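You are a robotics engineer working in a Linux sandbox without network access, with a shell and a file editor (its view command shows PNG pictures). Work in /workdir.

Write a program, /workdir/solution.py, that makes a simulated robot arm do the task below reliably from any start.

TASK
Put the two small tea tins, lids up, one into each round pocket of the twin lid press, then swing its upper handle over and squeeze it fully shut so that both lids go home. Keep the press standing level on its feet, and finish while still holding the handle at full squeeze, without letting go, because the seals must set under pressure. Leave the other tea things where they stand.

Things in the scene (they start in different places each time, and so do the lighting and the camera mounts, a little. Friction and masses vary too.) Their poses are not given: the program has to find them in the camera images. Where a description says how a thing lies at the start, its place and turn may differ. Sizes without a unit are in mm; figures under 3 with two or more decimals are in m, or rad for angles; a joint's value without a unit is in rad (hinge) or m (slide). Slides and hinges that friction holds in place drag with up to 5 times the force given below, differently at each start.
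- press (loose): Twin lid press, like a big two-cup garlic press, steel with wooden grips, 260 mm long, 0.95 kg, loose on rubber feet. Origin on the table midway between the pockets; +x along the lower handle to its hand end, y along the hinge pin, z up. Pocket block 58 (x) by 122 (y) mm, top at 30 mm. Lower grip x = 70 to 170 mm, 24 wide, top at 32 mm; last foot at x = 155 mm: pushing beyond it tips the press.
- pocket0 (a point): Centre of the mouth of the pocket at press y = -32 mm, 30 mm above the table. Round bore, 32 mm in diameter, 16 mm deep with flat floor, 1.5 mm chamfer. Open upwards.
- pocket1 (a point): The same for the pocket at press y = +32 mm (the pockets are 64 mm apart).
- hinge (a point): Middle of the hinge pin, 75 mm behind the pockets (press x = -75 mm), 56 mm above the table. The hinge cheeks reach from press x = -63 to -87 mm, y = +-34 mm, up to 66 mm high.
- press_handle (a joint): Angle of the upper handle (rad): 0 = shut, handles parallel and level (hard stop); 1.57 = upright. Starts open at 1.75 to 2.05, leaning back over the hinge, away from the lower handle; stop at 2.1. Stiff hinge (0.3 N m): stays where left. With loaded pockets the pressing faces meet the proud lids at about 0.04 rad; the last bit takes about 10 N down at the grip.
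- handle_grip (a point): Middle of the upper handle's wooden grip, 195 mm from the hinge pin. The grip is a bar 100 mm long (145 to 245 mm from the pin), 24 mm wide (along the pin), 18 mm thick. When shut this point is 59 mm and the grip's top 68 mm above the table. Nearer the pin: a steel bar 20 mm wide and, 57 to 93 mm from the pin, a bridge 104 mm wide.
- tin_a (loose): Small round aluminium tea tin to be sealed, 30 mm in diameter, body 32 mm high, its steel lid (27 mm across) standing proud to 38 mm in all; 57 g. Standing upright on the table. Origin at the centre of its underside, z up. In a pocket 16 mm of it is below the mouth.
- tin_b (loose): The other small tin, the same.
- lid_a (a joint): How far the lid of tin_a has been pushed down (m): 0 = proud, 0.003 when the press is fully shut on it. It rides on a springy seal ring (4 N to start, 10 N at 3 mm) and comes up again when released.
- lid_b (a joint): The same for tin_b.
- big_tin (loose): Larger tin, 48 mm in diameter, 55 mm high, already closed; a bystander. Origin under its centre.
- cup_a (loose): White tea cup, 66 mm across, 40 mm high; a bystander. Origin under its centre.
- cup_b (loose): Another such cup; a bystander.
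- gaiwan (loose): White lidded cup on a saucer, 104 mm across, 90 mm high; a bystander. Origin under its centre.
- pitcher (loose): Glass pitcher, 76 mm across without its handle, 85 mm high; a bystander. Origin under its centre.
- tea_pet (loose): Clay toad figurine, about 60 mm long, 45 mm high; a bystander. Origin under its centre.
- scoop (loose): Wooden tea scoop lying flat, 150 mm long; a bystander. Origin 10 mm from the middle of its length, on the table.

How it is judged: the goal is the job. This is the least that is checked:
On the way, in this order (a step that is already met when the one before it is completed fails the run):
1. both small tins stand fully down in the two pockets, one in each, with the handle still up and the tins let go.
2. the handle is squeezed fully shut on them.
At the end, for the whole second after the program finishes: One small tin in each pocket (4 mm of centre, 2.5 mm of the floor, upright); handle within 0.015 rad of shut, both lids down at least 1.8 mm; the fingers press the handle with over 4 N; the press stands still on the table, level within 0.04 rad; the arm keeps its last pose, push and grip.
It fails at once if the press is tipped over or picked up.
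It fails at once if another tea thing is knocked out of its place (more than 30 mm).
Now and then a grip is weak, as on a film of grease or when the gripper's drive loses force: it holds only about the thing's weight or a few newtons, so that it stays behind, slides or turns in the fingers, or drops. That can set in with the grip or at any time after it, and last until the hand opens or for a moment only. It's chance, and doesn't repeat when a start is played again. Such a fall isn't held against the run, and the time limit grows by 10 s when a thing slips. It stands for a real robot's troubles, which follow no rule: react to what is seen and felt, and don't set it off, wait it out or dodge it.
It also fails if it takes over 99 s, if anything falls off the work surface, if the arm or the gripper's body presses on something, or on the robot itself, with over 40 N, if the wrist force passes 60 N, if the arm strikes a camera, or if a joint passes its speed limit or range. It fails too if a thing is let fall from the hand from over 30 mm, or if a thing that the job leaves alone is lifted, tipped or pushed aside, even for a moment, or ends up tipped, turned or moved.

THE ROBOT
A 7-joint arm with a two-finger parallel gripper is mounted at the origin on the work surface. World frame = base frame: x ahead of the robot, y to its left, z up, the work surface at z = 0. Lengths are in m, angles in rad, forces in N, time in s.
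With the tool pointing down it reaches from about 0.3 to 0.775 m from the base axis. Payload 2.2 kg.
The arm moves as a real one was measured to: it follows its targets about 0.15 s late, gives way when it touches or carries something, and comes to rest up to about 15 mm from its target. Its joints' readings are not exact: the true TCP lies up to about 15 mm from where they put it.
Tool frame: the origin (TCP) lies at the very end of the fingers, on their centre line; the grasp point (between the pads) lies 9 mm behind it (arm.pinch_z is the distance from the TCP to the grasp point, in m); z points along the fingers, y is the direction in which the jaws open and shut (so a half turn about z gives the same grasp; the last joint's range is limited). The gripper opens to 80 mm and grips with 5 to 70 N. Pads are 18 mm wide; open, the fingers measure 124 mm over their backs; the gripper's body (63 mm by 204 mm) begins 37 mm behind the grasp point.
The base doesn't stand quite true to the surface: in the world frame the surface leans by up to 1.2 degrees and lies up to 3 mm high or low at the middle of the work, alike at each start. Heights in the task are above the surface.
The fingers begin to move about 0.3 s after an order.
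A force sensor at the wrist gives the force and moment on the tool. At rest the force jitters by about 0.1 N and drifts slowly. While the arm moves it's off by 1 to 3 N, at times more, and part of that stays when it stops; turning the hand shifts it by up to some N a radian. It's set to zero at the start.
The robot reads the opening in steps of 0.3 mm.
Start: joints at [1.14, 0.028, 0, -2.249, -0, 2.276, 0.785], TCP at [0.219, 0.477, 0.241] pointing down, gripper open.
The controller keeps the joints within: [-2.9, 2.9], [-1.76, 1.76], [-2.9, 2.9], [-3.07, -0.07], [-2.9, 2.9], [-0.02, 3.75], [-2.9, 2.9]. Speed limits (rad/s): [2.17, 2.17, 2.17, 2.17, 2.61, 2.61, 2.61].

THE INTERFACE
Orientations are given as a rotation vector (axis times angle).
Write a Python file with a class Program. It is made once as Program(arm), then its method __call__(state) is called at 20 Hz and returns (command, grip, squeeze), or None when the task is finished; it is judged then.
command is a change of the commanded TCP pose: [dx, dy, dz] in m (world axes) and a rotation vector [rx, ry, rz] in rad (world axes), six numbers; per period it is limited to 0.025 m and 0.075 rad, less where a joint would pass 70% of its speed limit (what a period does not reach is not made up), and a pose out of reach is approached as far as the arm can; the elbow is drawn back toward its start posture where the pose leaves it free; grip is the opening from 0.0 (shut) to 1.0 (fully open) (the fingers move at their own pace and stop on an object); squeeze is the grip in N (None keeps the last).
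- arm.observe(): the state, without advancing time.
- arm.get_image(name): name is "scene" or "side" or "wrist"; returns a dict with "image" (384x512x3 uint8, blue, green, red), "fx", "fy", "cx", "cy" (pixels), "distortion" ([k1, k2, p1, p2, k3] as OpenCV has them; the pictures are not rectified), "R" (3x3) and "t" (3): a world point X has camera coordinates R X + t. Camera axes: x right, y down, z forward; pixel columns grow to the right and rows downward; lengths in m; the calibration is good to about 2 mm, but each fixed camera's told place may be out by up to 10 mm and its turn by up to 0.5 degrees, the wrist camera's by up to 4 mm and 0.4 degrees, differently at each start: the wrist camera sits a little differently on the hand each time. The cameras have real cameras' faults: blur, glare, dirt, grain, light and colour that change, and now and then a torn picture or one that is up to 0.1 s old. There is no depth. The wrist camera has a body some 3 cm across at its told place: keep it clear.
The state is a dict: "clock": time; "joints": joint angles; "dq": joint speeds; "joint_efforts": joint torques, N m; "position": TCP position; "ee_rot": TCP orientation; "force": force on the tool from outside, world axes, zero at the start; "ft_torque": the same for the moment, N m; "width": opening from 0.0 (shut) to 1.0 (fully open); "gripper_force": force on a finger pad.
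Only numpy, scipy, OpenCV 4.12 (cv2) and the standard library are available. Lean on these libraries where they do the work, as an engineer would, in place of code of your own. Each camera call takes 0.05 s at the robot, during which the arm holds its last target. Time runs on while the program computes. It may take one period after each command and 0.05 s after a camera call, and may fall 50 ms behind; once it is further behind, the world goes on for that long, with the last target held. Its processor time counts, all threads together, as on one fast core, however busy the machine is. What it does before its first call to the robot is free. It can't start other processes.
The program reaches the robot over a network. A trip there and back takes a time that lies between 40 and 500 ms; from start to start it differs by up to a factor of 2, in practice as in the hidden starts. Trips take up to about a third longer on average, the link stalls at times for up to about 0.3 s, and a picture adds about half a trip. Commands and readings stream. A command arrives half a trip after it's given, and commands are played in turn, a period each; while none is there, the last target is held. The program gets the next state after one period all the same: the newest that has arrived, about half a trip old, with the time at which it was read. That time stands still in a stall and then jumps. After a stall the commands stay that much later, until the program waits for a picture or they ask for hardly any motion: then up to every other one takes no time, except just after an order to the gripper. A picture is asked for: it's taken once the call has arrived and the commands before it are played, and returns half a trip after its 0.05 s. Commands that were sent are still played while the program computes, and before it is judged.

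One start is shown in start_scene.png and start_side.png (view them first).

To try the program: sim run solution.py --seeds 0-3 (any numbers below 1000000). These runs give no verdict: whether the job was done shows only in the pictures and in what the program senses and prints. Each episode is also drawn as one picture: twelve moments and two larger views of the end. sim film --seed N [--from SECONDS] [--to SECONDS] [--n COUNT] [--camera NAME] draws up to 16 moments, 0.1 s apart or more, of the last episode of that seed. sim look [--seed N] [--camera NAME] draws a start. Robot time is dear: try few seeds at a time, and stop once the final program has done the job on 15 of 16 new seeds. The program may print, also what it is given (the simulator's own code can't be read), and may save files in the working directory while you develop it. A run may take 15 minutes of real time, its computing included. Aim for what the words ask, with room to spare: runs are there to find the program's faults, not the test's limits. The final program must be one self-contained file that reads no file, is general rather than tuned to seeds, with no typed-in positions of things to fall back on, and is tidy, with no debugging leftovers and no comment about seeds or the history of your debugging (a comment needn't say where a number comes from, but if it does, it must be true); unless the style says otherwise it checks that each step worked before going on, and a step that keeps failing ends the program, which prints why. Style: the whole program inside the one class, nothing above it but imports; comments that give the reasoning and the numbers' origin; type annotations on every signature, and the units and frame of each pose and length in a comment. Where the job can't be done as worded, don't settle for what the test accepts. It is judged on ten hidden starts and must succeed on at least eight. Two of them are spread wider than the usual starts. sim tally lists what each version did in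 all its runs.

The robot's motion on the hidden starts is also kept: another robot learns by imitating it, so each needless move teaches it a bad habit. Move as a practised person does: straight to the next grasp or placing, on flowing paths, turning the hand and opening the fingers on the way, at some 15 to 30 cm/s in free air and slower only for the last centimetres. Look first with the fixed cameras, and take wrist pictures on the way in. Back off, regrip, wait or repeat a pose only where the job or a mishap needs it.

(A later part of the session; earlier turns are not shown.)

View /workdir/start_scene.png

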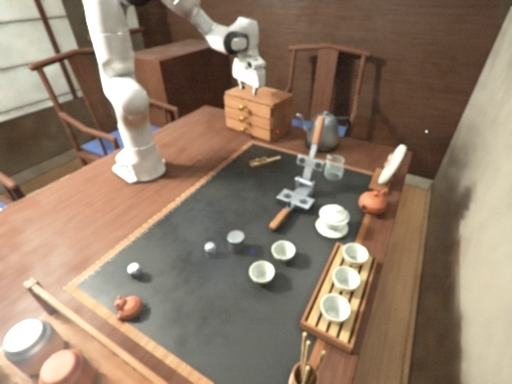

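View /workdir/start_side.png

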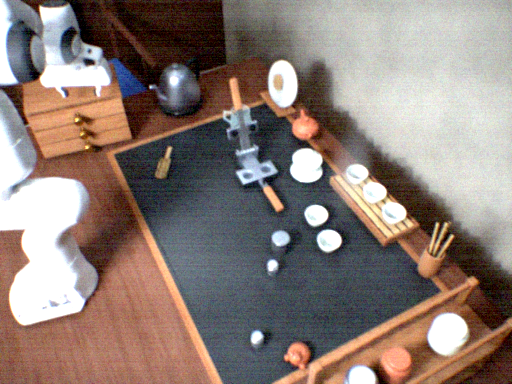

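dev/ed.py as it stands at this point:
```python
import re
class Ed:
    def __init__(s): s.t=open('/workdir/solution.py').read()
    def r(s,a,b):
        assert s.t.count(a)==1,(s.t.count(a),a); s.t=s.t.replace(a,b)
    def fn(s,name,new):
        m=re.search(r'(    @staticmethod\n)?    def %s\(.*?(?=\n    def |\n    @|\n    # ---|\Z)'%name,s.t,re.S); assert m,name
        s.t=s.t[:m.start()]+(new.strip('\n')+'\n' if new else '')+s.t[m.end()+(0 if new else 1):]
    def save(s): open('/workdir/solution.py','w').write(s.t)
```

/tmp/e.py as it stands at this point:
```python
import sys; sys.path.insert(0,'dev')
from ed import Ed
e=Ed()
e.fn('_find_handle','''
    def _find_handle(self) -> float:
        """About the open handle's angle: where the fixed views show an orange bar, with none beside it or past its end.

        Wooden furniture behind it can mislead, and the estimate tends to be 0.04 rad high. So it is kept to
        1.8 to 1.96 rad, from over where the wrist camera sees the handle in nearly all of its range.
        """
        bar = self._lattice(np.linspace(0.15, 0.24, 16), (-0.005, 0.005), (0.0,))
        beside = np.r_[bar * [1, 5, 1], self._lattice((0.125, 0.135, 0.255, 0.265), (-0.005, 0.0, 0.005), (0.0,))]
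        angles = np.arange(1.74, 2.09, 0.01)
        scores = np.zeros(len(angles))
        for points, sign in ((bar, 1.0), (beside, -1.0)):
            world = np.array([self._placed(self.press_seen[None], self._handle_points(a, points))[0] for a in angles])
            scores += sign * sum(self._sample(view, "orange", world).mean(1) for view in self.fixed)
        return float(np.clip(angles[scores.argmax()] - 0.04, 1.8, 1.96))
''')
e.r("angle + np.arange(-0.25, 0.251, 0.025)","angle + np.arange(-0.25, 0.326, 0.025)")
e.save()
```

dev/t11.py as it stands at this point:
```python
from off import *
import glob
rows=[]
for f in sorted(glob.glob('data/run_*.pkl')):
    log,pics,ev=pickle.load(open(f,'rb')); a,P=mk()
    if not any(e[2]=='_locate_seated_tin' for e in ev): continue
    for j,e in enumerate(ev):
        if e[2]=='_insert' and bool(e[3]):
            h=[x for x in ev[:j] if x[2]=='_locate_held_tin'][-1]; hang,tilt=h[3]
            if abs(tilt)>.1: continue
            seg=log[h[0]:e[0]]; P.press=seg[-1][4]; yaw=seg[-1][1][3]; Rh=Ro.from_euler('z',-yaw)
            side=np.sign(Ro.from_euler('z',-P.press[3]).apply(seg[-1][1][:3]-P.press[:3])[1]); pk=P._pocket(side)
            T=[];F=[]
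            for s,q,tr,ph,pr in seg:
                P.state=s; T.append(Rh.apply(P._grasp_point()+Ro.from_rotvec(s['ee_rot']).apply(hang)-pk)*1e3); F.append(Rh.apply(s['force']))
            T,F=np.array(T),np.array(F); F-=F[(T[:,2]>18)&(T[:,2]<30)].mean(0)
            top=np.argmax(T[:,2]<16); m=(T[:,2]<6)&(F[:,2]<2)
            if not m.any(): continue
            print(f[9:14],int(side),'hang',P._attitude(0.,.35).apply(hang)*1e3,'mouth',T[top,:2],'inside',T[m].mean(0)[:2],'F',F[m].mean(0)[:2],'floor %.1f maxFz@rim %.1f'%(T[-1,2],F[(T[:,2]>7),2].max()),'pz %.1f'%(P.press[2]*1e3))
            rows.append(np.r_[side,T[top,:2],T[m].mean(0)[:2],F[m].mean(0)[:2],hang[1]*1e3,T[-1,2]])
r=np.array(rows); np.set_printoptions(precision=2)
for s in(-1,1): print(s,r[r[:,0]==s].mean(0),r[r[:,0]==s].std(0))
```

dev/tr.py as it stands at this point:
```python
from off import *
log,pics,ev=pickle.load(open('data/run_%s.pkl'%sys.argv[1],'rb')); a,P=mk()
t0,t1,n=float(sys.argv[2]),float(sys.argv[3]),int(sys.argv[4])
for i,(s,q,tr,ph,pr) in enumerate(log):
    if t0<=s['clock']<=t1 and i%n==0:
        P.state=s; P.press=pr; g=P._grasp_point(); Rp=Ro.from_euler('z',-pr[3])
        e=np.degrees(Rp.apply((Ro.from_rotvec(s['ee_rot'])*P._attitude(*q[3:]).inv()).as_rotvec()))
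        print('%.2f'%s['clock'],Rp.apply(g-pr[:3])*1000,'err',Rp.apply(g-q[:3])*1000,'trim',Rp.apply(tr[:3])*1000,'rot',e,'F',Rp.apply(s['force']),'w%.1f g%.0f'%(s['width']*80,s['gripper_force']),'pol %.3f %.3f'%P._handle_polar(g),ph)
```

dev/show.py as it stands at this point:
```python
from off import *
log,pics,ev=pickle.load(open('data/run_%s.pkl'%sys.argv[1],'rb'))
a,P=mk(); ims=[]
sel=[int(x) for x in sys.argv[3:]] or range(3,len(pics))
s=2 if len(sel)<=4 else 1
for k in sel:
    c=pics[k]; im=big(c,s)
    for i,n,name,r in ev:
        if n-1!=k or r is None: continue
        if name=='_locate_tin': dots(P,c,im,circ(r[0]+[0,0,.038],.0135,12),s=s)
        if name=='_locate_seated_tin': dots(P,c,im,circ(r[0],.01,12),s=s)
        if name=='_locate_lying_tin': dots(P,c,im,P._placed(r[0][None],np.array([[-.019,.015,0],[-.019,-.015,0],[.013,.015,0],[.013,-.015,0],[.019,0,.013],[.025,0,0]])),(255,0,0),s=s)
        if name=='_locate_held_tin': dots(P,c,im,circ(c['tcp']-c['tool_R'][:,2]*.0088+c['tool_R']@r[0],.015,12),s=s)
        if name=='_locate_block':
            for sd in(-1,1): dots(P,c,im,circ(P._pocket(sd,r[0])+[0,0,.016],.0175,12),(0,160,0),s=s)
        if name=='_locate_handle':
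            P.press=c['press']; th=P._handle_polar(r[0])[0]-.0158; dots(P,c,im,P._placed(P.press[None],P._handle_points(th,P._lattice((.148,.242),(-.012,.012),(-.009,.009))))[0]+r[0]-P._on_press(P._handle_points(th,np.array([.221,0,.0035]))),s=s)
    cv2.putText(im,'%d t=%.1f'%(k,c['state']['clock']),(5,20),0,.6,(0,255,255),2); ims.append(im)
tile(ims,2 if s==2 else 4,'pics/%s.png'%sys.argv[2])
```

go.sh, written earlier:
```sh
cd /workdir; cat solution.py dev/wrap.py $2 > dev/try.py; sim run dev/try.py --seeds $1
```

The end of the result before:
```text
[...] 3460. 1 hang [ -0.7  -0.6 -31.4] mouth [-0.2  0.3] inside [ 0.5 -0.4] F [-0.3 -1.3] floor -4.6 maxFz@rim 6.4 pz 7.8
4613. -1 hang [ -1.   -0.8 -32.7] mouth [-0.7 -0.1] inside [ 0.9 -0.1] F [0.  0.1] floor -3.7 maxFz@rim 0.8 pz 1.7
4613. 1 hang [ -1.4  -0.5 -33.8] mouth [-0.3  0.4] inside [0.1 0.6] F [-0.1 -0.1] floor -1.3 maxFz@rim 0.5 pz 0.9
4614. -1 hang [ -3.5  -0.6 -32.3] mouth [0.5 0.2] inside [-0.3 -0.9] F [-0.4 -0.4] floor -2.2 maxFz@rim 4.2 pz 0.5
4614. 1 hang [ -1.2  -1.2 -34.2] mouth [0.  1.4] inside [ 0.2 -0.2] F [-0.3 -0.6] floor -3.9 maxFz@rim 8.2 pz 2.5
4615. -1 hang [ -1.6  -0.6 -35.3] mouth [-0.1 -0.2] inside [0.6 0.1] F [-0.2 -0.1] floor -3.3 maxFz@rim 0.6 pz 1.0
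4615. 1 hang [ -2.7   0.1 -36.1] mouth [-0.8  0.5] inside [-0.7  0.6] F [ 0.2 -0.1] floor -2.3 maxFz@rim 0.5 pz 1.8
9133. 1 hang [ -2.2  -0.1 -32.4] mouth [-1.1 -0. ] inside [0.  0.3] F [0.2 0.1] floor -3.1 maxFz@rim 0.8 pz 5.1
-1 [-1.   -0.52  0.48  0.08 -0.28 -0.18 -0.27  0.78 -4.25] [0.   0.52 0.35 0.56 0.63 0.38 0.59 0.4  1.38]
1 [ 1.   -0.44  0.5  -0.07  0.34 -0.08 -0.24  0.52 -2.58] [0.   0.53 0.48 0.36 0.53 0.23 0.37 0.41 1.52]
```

```bash
cd /workdir; cat > /tmp/e.py <<'E'
import sys; sys.path.insert(0,'dev')
from ed import Ed
e=Ed()
e.r('''            underside, tilt = feet[best], float(tilts[best])
''','''            # Measured from where tins met the chamfer, the fit lies 1 mm off along the jaws.
            underside, tilt = feet[best] - 0.001 * view["tool_R"][:, 1], float(tilts[best])
''')
e.save()
E
python3 /tmp/e.py; bash dev/go.sh 108-111 | grep -v "_locate_tin\|_pick\|_is_seated"; python3 dev/t11.py > /tmp/o; for p in $(ls -t data/run_*.pkl | head -4); do grep "^${p:9:5}" /tmp/o; done
```

```text
seed 108: ran (39.68 s, 0.56 s of it while the program computed)
  peaks (forces smoothed over 0.04 s; joint_speed as a share of its limit): {'wrist_N': 32.46, 'joint_speed': 0.51}
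  printed:
    0.6 _survey (([ 667.5 -267.5    0. ] [ 535. -330.    0.]) 1.910) 
    log 5911
    9.5 _locate_block ([ 474.2   73.9    1.8 4240.8] 0.734) 
    9.5 _locate_held_tin ([-12.4  -0.4  30.4] 0.040) [ -1.2   0.4 -32.8]0.667
    12.3 _insert True [ 0.2  0.  -3.1] T2.8
    13.1 _locate_seated_tin ([446.4  89.5  51.8] 0.554) [ -1.3 -31.8  -2. ]
    20.0 _locate_block ([ 474.5   74.4    1.  4239.3] 0.643) 
    20.0 _locate_held_tin ([-12.8  -0.4  29.1] 0.040) [ -2.    0.4 -31.7]0.573
    23.6 _insert False [ 4.8  2.6 14. ] T3.6
    24.8 _locate_block ([ 474.5   74.6    1.2 4227.3] 0.616) 
    24.8 _locate_held_tin ([-12.8  -0.4  29.1] 0.040) [ -2.    0.4 -31.7]0.568
    27.6 _insert True [-0.  -0.6 -2.1] T2.9
    28.4 _locate_seated_tin ([503.5  59.5  52.3] 0.543) [-0.2 32.7 -0.9]
    31.0 _locate_handle ([529.3 190.5 267.3] 0.428) polar(1.805 0.217)
    36.3 _swing True polar (0.099 0.224) F[ 1.1 -6.7  6.1] gap 22.9
    37.8 _bear_down True polar (-0.062 0.226) F[-9.2 -1.1 30.8] gap 22.9
    Both tins are in, and the handle is held shut with 31 N.
seed 109: ran (38.45 s, 0.85 s of it while the program computed)
  peaks (forces smoothed over 0.04 s; joint_speed as a share of its limit): {'wrist_N': 28.53, 'joint_speed': 0.37}
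  printed:
    0.4 _survey (([ 542.5 -197.5    0. ] [ 492.5 -427.5    0. ]) 1.900) 
    log 5913
    The tin slipped or is not seated; looking for it.
    8.6 _search ([ 542.5 -197.5    0. ] [ 567.5 -190.     0. ]) 
    9.9 _locate_lying_tin ([ 554.8 -216.2   18.   -36. ] 0.216) 
    13.5 _locate_block ([ 594.9    7.9    6.8 4483.5] 0.700) 
    13.5 _locate_held_tin ([-10.8  -0.8  30.2] 0.010) [  0.2   0.8 -32.1]0.727
    16.7 _insert True [ 0.7  1.4 -9.4] T3.2
    17.4 _locate_seated_tin ([568.8  15.8  54. ] 0.573) [ -1.7 -27.1  -4.8]
    24.3 _locate_block ([ 600.2    7.6    5.4 4473. ] 0.658) 
    24.3 _locate_held_tin ([-12.8  -1.1  29.9] 0.015) [ -1.8   1.1 -32.4]0.673
    26.7 _insert True [ 0.6 -0.1 -2.5] T2.4
    27.3 _locate_seated_tin ([632.7  -0.2  54.3] 0.594) [-0.  33.4 -3.1]
    29.8 _locate_handle ([631.2 161.8 266.7] 0.351) polar(1.938 0.221)
    35.2 _swing True polar (0.083 0.228) F[ 1.2 -6.2  5.8] gap 22.9
    36.8 _bear_down True polar (-0.055 0.229) F[-6.4 -0.4 27. ] gap 22.9
    Both tins are in, and the handle is held shut with 27 N.
seed 110: ran (34.13 s, 0.39 s of it while the program computed)
  peaks (forces smoothed over 0.04 s; joint_speed as a share of its limit): {'wrist_N': 28.04, 'joint_speed': 0.41}
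  printed:
    0.5 _survey (([ 600. -215.    0.] [ 575.  -302.5    0. ]) 1.800) 
    log 5912
    9.2 _locate_block ([  617.2   201.6     3.2 -1521. ] 0.814) 
    9.2 _locate_held_tin ([-15.6   0.1  28.8] 0.020) [ -4.8  -0.1 -32.4]0.628
    12.0 _insert True [ 0.3 -0.3 -4.4] T2.9
    12.8 _locate_seated_tin ([586.5 200.6  51.4] 0.618) [ -0.6 -30.7  -3.8]
    20.1 _locate_block ([  617.4   200.5     3.2 -1519.5] 0.572) 
    20.1 _locate_held_tin ([-13.3   0.   30.4] 0.035) [ -2.1  -0.  -33.1]0.696
    22.5 _insert True [-0.7 -0.3 -2.6] T2.4
    23.1 _locate_seated_tin ([648.8 204.   53.2] 0.603) [-1.9 31.5 -2. ]
    25.6 _locate_handle ([606.6 331.9 267.3] 0.366) polar(1.824 0.216)
    30.8 _swing True polar (0.098 0.219) F[ 3.8 -4.8  5.8] gap 22.9
    32.4 _bear_down True polar (-0.056 0.220) F[-5.6 -1.6 26.6] gap 22.6
    Both tins are in, and the handle is held shut with 26 N.
seed 111: ran (42.99 s, 0.67 s of it while the program computed)
  peaks (forces smoothed over 0.04 s; joint_speed as a share of its limit): {'wrist_N': 28.71, 'joint_speed': 0.41}
  printed:
    0.5 _survey (([ 370.  -277.5    0. ] [ 555.  -442.5    0. ]) 1.960) 
    log 5914
    9.5 _locate_block ([  547.2   121.9     2.6 -1111.8] 0.726) 
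    9.5 _locate_held_tin ([-10.6   0.4  28.7] 0.000) [ -0.1  -0.4 -30.6]0.584
    12.4 _insert True [ 0.3  0.  -3.1] T3.0
    13.1 _locate_seated_tin ([520.2 108.1  51.9] 0.644) [  0.3 -30.4  -2.7]
    The tin slipped or is not seated; looking for it.
    20.8 _search ([ 555.  -442.5    0. ] [682.5 132.5   0. ]) 
    22.1 _locate_lying_tin ([ 547.8 -442.3   18.  3037.9] 0.191) 
    28.2 _locate_block ([  547.4   119.8     0.6 -1105.8] 0.685) 
    28.2 _locate_held_tin ([-10.3   0.   29.2] -0.055) [  0.3  -0.  -30.9]0.644
    30.9 _insert True [-0.3  0.1 -2.6] T2.8
    31.6 _locate_seated_tin ([576.8 135.5  52. ] 0.594) [-0.8 33.3 -0.6]
    34.3 _locate_handle ([471.5 270.2 255.6] 0.424) polar(1.996 0.220)
    39.8 _swing True polar (0.090 0.224) F[ 3.1 -4.8  6.3] gap 22.9
    41.3 _bear_down True polar (-0.041 0.225) F[-6.2 -1.6 27.4] gap 22.6
    Both tins are in, and the handle is held shut with 27 N.
seed 108 drawn, picture: /workdir/pics/film_73_108.png
seed 109 drawn, picture: /workdir/pics/film_73_109.png
seed 110 drawn, picture: /workdir/pics/film_73_110.png
seed 111 drawn, picture: /workdir/pics/film_73_111.png
4 run
5914. -1 hang [ -0.1  -0.4 -30.6] mouth [-0.1  0.8] inside [0.1 0.5] F [ 0.1 -0.1] floor -3.3 maxFz@rim 0.5 pz 2.6
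5914. 1 hang [  0.3  -0.  -30.9] mouth [-0.2  0.3] inside [0.1 0.6] F [ 0.1 -0.4] floor -2.6 maxFz@rim 1.0 pz 0.6
5913. -1 hang [  0.2   0.8 -32.1] mouth [-0.2  0.2] inside [0.4 0.2] F [ 0. -0.] floor -9.4 maxFz@rim 0.4 pz 6.8
5913. 1 hang [ -1.8   1.1 -32.4] mouth [-1.8  0.4] inside [-0.2  0.2] F [0.  0.1] floor -2.6 maxFz@rim 1.1 pz 5.4
5911. -1 hang [ -1.2   0.4 -32.8] mouth [-0.3  0.2] inside [0.3 0.3] F [-0.5  0.2] floor -3.2 maxFz@rim 0.6 pz 1.8
5911. 1 hang [ -2.    0.4 -31.7] mouth [-0.5  0.1] inside [-0.9 -0. ] F [-0.2  0. ] floor -2.0 maxFz@rim 0.6 pz 1.2
5912. -1 hang [ -4.8  -0.1 -32.4] mouth [-0.6  0.4] inside [-0.6  0.4] F [ 0.1 -0.1] floor -4.4 maxFz@rim 1.0 pz 3.2
5912. 1 hang [ -2.1  -0.  -33.1] mouth [-1.3  0.3] inside [0.2 0.8] F [-0.3 -0.3] floor -2.6 maxFz@rim 0.6 pz 3.2
```

```bash
cd /workdir; python3 dev/tr.py 5911 19.8 24 3 | cut -c1-150; python3 dev/tr.py 5913 5.8 8 3 | cut -c1-170; python3 dev/tr.py 5914 17 20 3 | cut -c1-170; python3 dev/show.py 5911 a 7 8; python3 dev/show.py 5913 b 7 8; python3 -c "
import cv2,numpy as np
cv2.imwrite('pics/a.png',np.vstack([cv2.imread('pics/a.png'),cv2.imread('pics/b.png')]))"
```

View /workdir/pics/a.png

```text
20.14 [15.3 33.4 91.1] err [8.4 1.4 1.2] trim [ 0.9  2.4 -0.5] rot [-0.2 -0.7  0.1] F [-0.   0.4 -0.4] w28.0 g45 pol 0.339 0.097 _place//_insert/_glid
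20.29 [15.3 33.5 91.1] err [17.2  1.1  9.9] trim [ 0.6  2.  -0.1] rot [-0.2 -0.7  0.1] F [ 0.1  0.3 -0.4] w28.0 g45 pol 0.340 0.097 _place//_insert/_g
20.45 [12.2 31.6 90.7] err [14.3 -0.8 13.5] trim [0.2 1.9 0.5] rot [-0.3 -0.6  0.4] F [ 0.5  0.5 -0.6] w28.0 g45 pol 0.346 0.094 _place//_insert
20.60 [ 3.2 28.4 86.4] err [ 5.3 -3.9 12.9] trim [-0.8  2.6  0.8] rot [-0.1 -0.5  0.9] F [-0.4 -0.4 -0.2] w28.0 g45 pol 0.335 0.084 _place//_insert
20.75 [ 0.7 28.8 79.7] err [ 2.7 -3.5 10. ] trim [-1.7  3.7  0.8] rot [-0.1 -0.6  0.8] F [ 0.1  0.2 -0.6] w28.0 g45 pol 0.265 0.079 _place//_insert
20.90 [-0.7 31.4 75.7] err [ 1.3 -1.   9.7] trim [-2.3  4.2  0.7] rot [-0.1 -0.4  0.5] F [ 0.3 -0.  -0.5] w28.0 g45 pol 0.220 0.077 _place//_insert
21.05 [-1.5 32.9 71.9] err [0.5 0.6 7.8] trim [-2.5  4.2  0.7] rot [-0.1 -0.4  0.3] F [-0.2  0.5 -0.6] w28.0 g45 pol 0.173 0.075 _place//_insert
21.20 [-1.4 32.8 67.7] err [0.6 0.5 7.3] trim [-2.8  4.   0.6] rot [-0.2 -0.5  0.1] F [ 0.1 -0.2 -0.6] w28.0 g45 pol 0.117 0.074 _place//_insert
21.35 [-2.1 32.1 65.1] err [-0.1 -0.2  8.5] trim [-2.9  4.   0.6] rot [-0.1 -0.5 -0.1] F [-0.  -0.2 -0.3] w28.0 g45 pol 0.083 0.073 _place//_insert
21.50 [-2.6 31.5 62.3] err [-0.6 -0.9  9.5] trim [-2.9  4.2  0.5] rot [-0.1 -0.5 -0.2] F [ 0.   0.3 -0.5] w28.0 g45 pol 0.046 0.073 _place//_insert
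21.64 [-2.6 32.  59.7] err [-0.3 -0.2  8.3] trim [-2.7  4.7  0.5] rot [-0.1 -0.4 -0.5] F [ 2.  -2.4  7.9] w28.0 g45 pol 0.010 0.073 _place//_insert
21.80 [-3.  33.2 60. ] err [-0.5  2.6  8.8] trim [-2.7  4.7  0.5] rot [ 0.1 -0.2 -0.7] F [ 1.  -1.4  8. ] w28.0 g45 pol 0.014 0.072 _place//_insert
21.95 [-3.6 34.  60. ] err [-3.7  4.7  8.4] trim [-2.7  4.7  0.5] rot [ 0.2 -0.1 -0.8] F [ 1.4 -1.   7.7] w28.0 g45 pol 0.014 0.072 _place//_insert
22.10 [-4.  34.2 60. ] err [-6.6  2.5  7.8] trim [-2.7  4.7  0.5] rot [ 0.3  0.  -0.9] F [ 1.4 -0.6  7.5] w28.0 g45 pol 0.014 0.071 _place//_insert
22.24 [-3.8 34.3 59.9] err [-4.3 -0.6  7.3] trim [-2.7  4.7  0.5] rot [ 0.2  0.2 -1. ] F [ 0.  -1.2  7. ] w28.0 g45 pol 0.013 0.071 _place//_insert
22.40 [-2.5 35.2 59.9] err [2.4 2.  7.5] trim [-2.7  4.7  0.5] rot [ 0.1  0.3 -1.3] F [-0.7 -0.6  5.9] w28.0 g45 pol 0.013 0.073 _place//_insert
22.54 [-1.9 36.3 60.1] err [2.9 8.9 8.2] trim [-2.7  4.7  0.5] rot [ 0.1  0.4 -1.4] F [ 0.3 -0.7  4.9] w28.0 g45 pol 0.014 0.073 _place//_insert
22.69 [-4.  36.4 60. ] err [-4.8 10.9  8.5] trim [-2.7  4.7  0.5] rot [ 0.2  0.4 -1.1] F [0.6 0.6 5.8] w28.0 g45 pol 0.014 0.071 _place//_insert
22.85 [-7.7 34.3 59.8] err [-12.6   4.5   8.1] trim [-2.7  4.7  0.5] rot [ 0.4  0.6 -0.8] F [0.6 0.8 7.1] w28.0 g45 pol 0.012 0.067 _place//_insert
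22.98 [-7.  33.3 59.7] err [-8.9 -1.7  7.7] trim [-2.7  4.7  0.5] rot [ 0.5  0.6 -0.9] F [-1.7  0.1  7.2] w28.0 g45 pol 0.010 0.068 _place//_insert
23.15 [-2.  35.9 59.7] err [2.1 1.8 7.4] trim [-2.7  4.7  0.5] rot [ 0.5  0.6 -1.4] F [-1.  -0.3  6.9] w28.0 g45 pol 0.010 0.073 _place//_insert
23.30 [-0.1 37.6 59.8] err [5.5 9.1 7.6] trim [-2.7  4.7  0.5] rot [ 0.6  0.6 -1.2] F [ 0.6 -0.5  5.5] w28.0 g45 pol 0.011 0.075 _place//_insert
23.44 [-1.5 38.2 59.8] err [-0.7 13.2  8. ] trim [-2.7  4.7  0.5] rot [ 0.8  0.5 -0.6] F [1.3 0.  6.1] w28.0 g45 pol 0.011 0.074 _place//_insert
23.60 [-5.4 36.2 59.7] err [-5.2  6.   0. ] trim [-2.7  4.7  0.5] rot [ 0.7  0.7 -0.3] F [1.6 0.3 6.1] w28.0 g45 pol 0.011 0.070 _place//_insert
23.75 [-7.  34.4 59.6] err [ -7.6   4.1 -12.1] trim [-1.6  3.  -0.8] rot [ 0.8  0.7 -0.2] F [-0.7  0.9  7.6] w28.0 g45 pol 0.008 0.068 _place/_glide
23.90 [-5.4 34.8 59.7] err [-12.4   3.7 -27.5] trim [-0.6  2.4 -0.6] rot [ 0.8  0.8 -0.3] F [-0.   0.4  3.6] w28.0 g45 pol 0.010 0.070 _place/_glide
5.94 [222.8   1.9  30.6] err [ 0.2  0.6 -0.4] trim [1.8 4.3 0.5] rot [-0.2  0.6 -0. ] F [-0.   0.3  0.3] w60.1 g0 pol -0.095 0.299 /_pick/_grasp
6.09 [223.3   3.6  31.8] err [0.7 2.2 0.8] trim [1.6 3.7 0.3] rot [-0.   0.7  0.4] F [ 0.4 -0.   0.2] w51.5 g0 pol -0.091 0.299 /_pick/_grasp
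6.24 [222.8   3.7  31.7] err [0.2 2.4 0.7] trim [1.5 3.  0.1] rot [0.1 0.8 0.8] F [-0.1 -0.1 -0. ] w36.9 g0 pol -0.092 0.299 /_pick/_grasp
6.39 [222.7   3.9  31.6] err [0.1 2.6 0.6] trim [ 1.4  2.1 -0.2] rot [0.2 0.9 1.1] F [ 0.1 -0.4  0.8] w28.0 g45 pol -0.092 0.299 /_pick/_grasp
6.54 [222.8   3.9  31.6] err [  0.5   2.6 -11.4] trim [ 1.3  1.3 -0.3] rot [0.3 0.9 1.3] F [0.2 0.1 0.3] w28.3 g14 pol -0.092 0.299 _place/_travel/_glide
6.69 [223.1   3.8  31.2] err [  4.9   3.2 -41.4] trim [ 1.2  0.7 -0.3] rot [0.3 0.9 1.6] F [ 0.1 -0.1 -0.1] w28.9 g1 pol -0.093 0.299 _place/_travel/_glide
6.84 [223.7   6.6  38. ] err [ 22.6   8.7 -72.4] trim [ 1.2  0.5 -0.3] rot [0.6 0.5 2.1] F [-0.1 -1.  -2.1] w28.6 g1 pol -0.070 0.299 _place/_travel/_glide
6.99 [219.5  14.5  67.5] err [ 38.9  19.7 -61.6] trim [ 1.3  0.2 -0.3] rot [ 1.7 -0.1  2.4] F [ 0.7  0.1 -1.3] w9.5 g0 pol 0.029 0.295 _place/_travel/_glide
7.14 [199.7  14.4 110.4] err [ 24.2  20.5 -21.8] trim [ 1.3 -0.2 -0.3] rot [2.  0.4 1.8] F [ 0.5 -0.4  1.7] w0.3 g0 pol 0.185 0.280 _place/_travel/_glide
7.29 [177.8   4.8 133.2] err [ 2.3 10.9  1.1] trim [ 1.4 -1.7 -0.6] rot [1.8 0.4 1.2] F [-0.5 -1.4  1.5] w0.3 g0 pol 0.285 0.264 _place/_settle
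7.44 [173.5  -4.3 132.4] err [ -2.    1.8 -11.7] trim [ 1.7 -3.  -0.9] rot [0.9 0.4 1. ] F [ 0.2  0.1 -0.3] w0.3 g0 pol 0.287 0.260 /_search/_glide
7.59 [175.9  -8.1 129.5] err [  0.4  -2.  -41.9] trim [ 1.8 -2.7 -0.9] rot [0.5 0.4 0.8] F [ 0.2  0.2 -0.3] w0.3 g0 pol 0.273 0.261 /_search/_glide
7.74 [178.1  -5.  138.6] err [  2.6   1.1 -54. ] trim [ 1.7 -2.7 -0.9] rot [ 1.1 -0.1  0.4] F [-0.1 -0.5 -2.3] w0.3 g0 pol 0.304 0.266 /_search/_glide
7.81 [178.   -2.4 149.7] err [  2.5   3.7 -54.2] trim [ 1.6 -2.8 -0.9] rot [ 1.4 -0.3  0.3] F [ 0.6  0.1 -1.1] w0.3 g0 pol 0.343 0.270 /_search/_glide
17.28 [ 491.9 -258.7   79.7] err [-12.1  -1.4  12.5] trim [1.5 4.  0.8] rot [ 0.1 -0.2 -0.5] F [ 0.5 -0.6  0.1] w60.1 g0 pol 0.037 0.567 /_pick/_grasp/_glide
17.43 [ 493.4 -258.5   79.7] err [-15.9  -2.6  29.6] trim [1.6 3.7 0.8] rot [ 0.1 -0.2 -0.5] F [-0.2 -0.4  0.2] w60.1 g0 pol 0.036 0.569 /_pick/_grasp/_glide
17.58 [ 497.8 -257.1   70.7] err [-12.6  -1.5  34.2] trim [1.9 3.5 1. ] rot [ 0.1  0.1 -0.3] F [ 0.5 -0.5  0.9] w60.1 g0 pol 0.020 0.573 /_pick/_grasp/_glide
17.73 [ 502.1 -257.    50.8] err [-8.2 -1.5 16.7] trim [2.7 3.6 1.1] rot [-0.1  0.5 -0.3] F [0.3 0.  0.3] w60.1 g0 pol -0.014 0.577 /_pick/_grasp
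17.88 [ 505.9 -256.3   34.6] err [-4.5 -0.8  0.5] trim [3.9 3.8 1.1] rot [-0.2  0.3 -0.3] F [-0.1 -0.1 -0.9] w60.1 g0 pol -0.042 0.581 /_pick/_grasp
18.03 [ 510.  -254.5   32.5] err [-0.4  1.1 -1.6] trim [4.5 3.7 1.5] rot [-0.2 -0.  -0.3] F [ 0.4 -0.4 -0.6] w60.1 g0 pol -0.045 0.585 /_pick/_grasp
18.18 [ 513.  -253.4   34.9] err [2.6 2.1 0.8] trim [3.9 3.1 1.5] rot [-0.  -0.3 -0.3] F [ 0.4 -0.2  0.2] w56.0 g0 pol -0.041 0.588 /_pick/_grasp
18.33 [ 513.2 -253.9   34.3] err [2.8 1.7 0.2] trim [3.1 2.6 1.3] rot [-0.  -0.2 -0.3] F [ 0.  -0.3  0.1] w42.0 g0 pol -0.042 0.589 /_pick/_grasp
18.48 [ 513.2 -254.    33.7] err [ 2.8  1.6 -0.4] trim [1.7 1.8 1.4] rot [ 0.  -0.1 -0.2] F [-0.4 -0.4  1.6] w28.3 g44 pol -0.043 0.589 /_pick/_grasp
18.63 [ 513.6 -253.8   33.6] err [ 3.4  1.6 -6.4] trim [1.  1.5 1.5] rot [ 0.1 -0.1 -0.2] F [-0.2 -0.4  1.2] w28.0 g45 pol -0.043 0.589 _place/_travel/_glide
18.78 [ 513.8 -253.8   33.5] err [  7.9  -0.9 -28.9] trim [0.1 1.  1.5] rot [ 0.1 -0.1 -1.7] F [-0.  -0.2  0.2] w28.9 g2 pol -0.043 0.589 _place/_travel/_glide
18.93 [ 515.2 -253.1   37.2] err [ 24.7  -9.2 -51.7] trim [-0.2  0.8  1.5] rot [ 0.1 -0.5 -6.9] F [ 0.3 -0.3 -1.5] w28.9 g2 pol -0.037 0.591 _place/_travel/_glide
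19.08 [ 515.9 -246.8   58.8] err [ 45.2 -14.4 -47.6] trim [-0.2  0.8  1.5] rot [  0.6  -1.6 -12.6] F [ 1.5 -1.   0.3] w23.9 g0 pol -0.000 0.591 _place/_travel/_glide
19.23 [ 503.3 -233.2   87.9] err [ 41.4  -6.  -24.1] trim [-0.2  0.7  1.5] rot [  1.6  -2.2 -12. ] F [ 2.3 -0.5  0. ] w1.9 g0 pol 0.050 0.579 _place/_travel/_glide
19.38 [ 480.7 -222.5  106.3] err [20.2  4.  -6.4] trim [-0.3  0.6  1.5] rot [ 1.8 -1.7 -6.7] F [ 0.1 -0.3  0.9] w0.3 g0 pol 0.085 0.558 _place/_settle
19.53 [ 468.  -221.4  112.7] err [ 7.4  5.1 -0. ] trim [-0.8  0.   1.3] rot [ 1.6 -1.5 -3.4] F [-0.6 -0.1  0.8] w0.3 g0 pol 0.099 0.546 _place/_settle
19.68 [ 465.6 -223.8  111.6] err [  5.1   2.6 -13. ] trim [-2.2 -1.   1.4] rot [ 1.3 -1.5 -2.5] F [ 0.1 -0.8  0.1] w0.3 g0 pol 0.097 0.543 /_search/_glide
19.83 [ 465.  -225.4  110.7] err [  4.4   1.1 -43.3] trim [-3.3 -1.3  1.4] rot [ 1.1 -1.4 -2.1] F [ 0.1 -0.6 -0.8] w0.3 g0 pol 0.095 0.543 /_search/_glide
19.98 [ 466.3 -223.9  122.2] err [  5.7   2.6 -59.7] trim [-3.6 -1.5  1.4] rot [ 1.1 -1.8 -1.6] F [ 0.3  0.4 -1.9] w0.3 g0 pol 0.116 0.545 /_search/_glide
```

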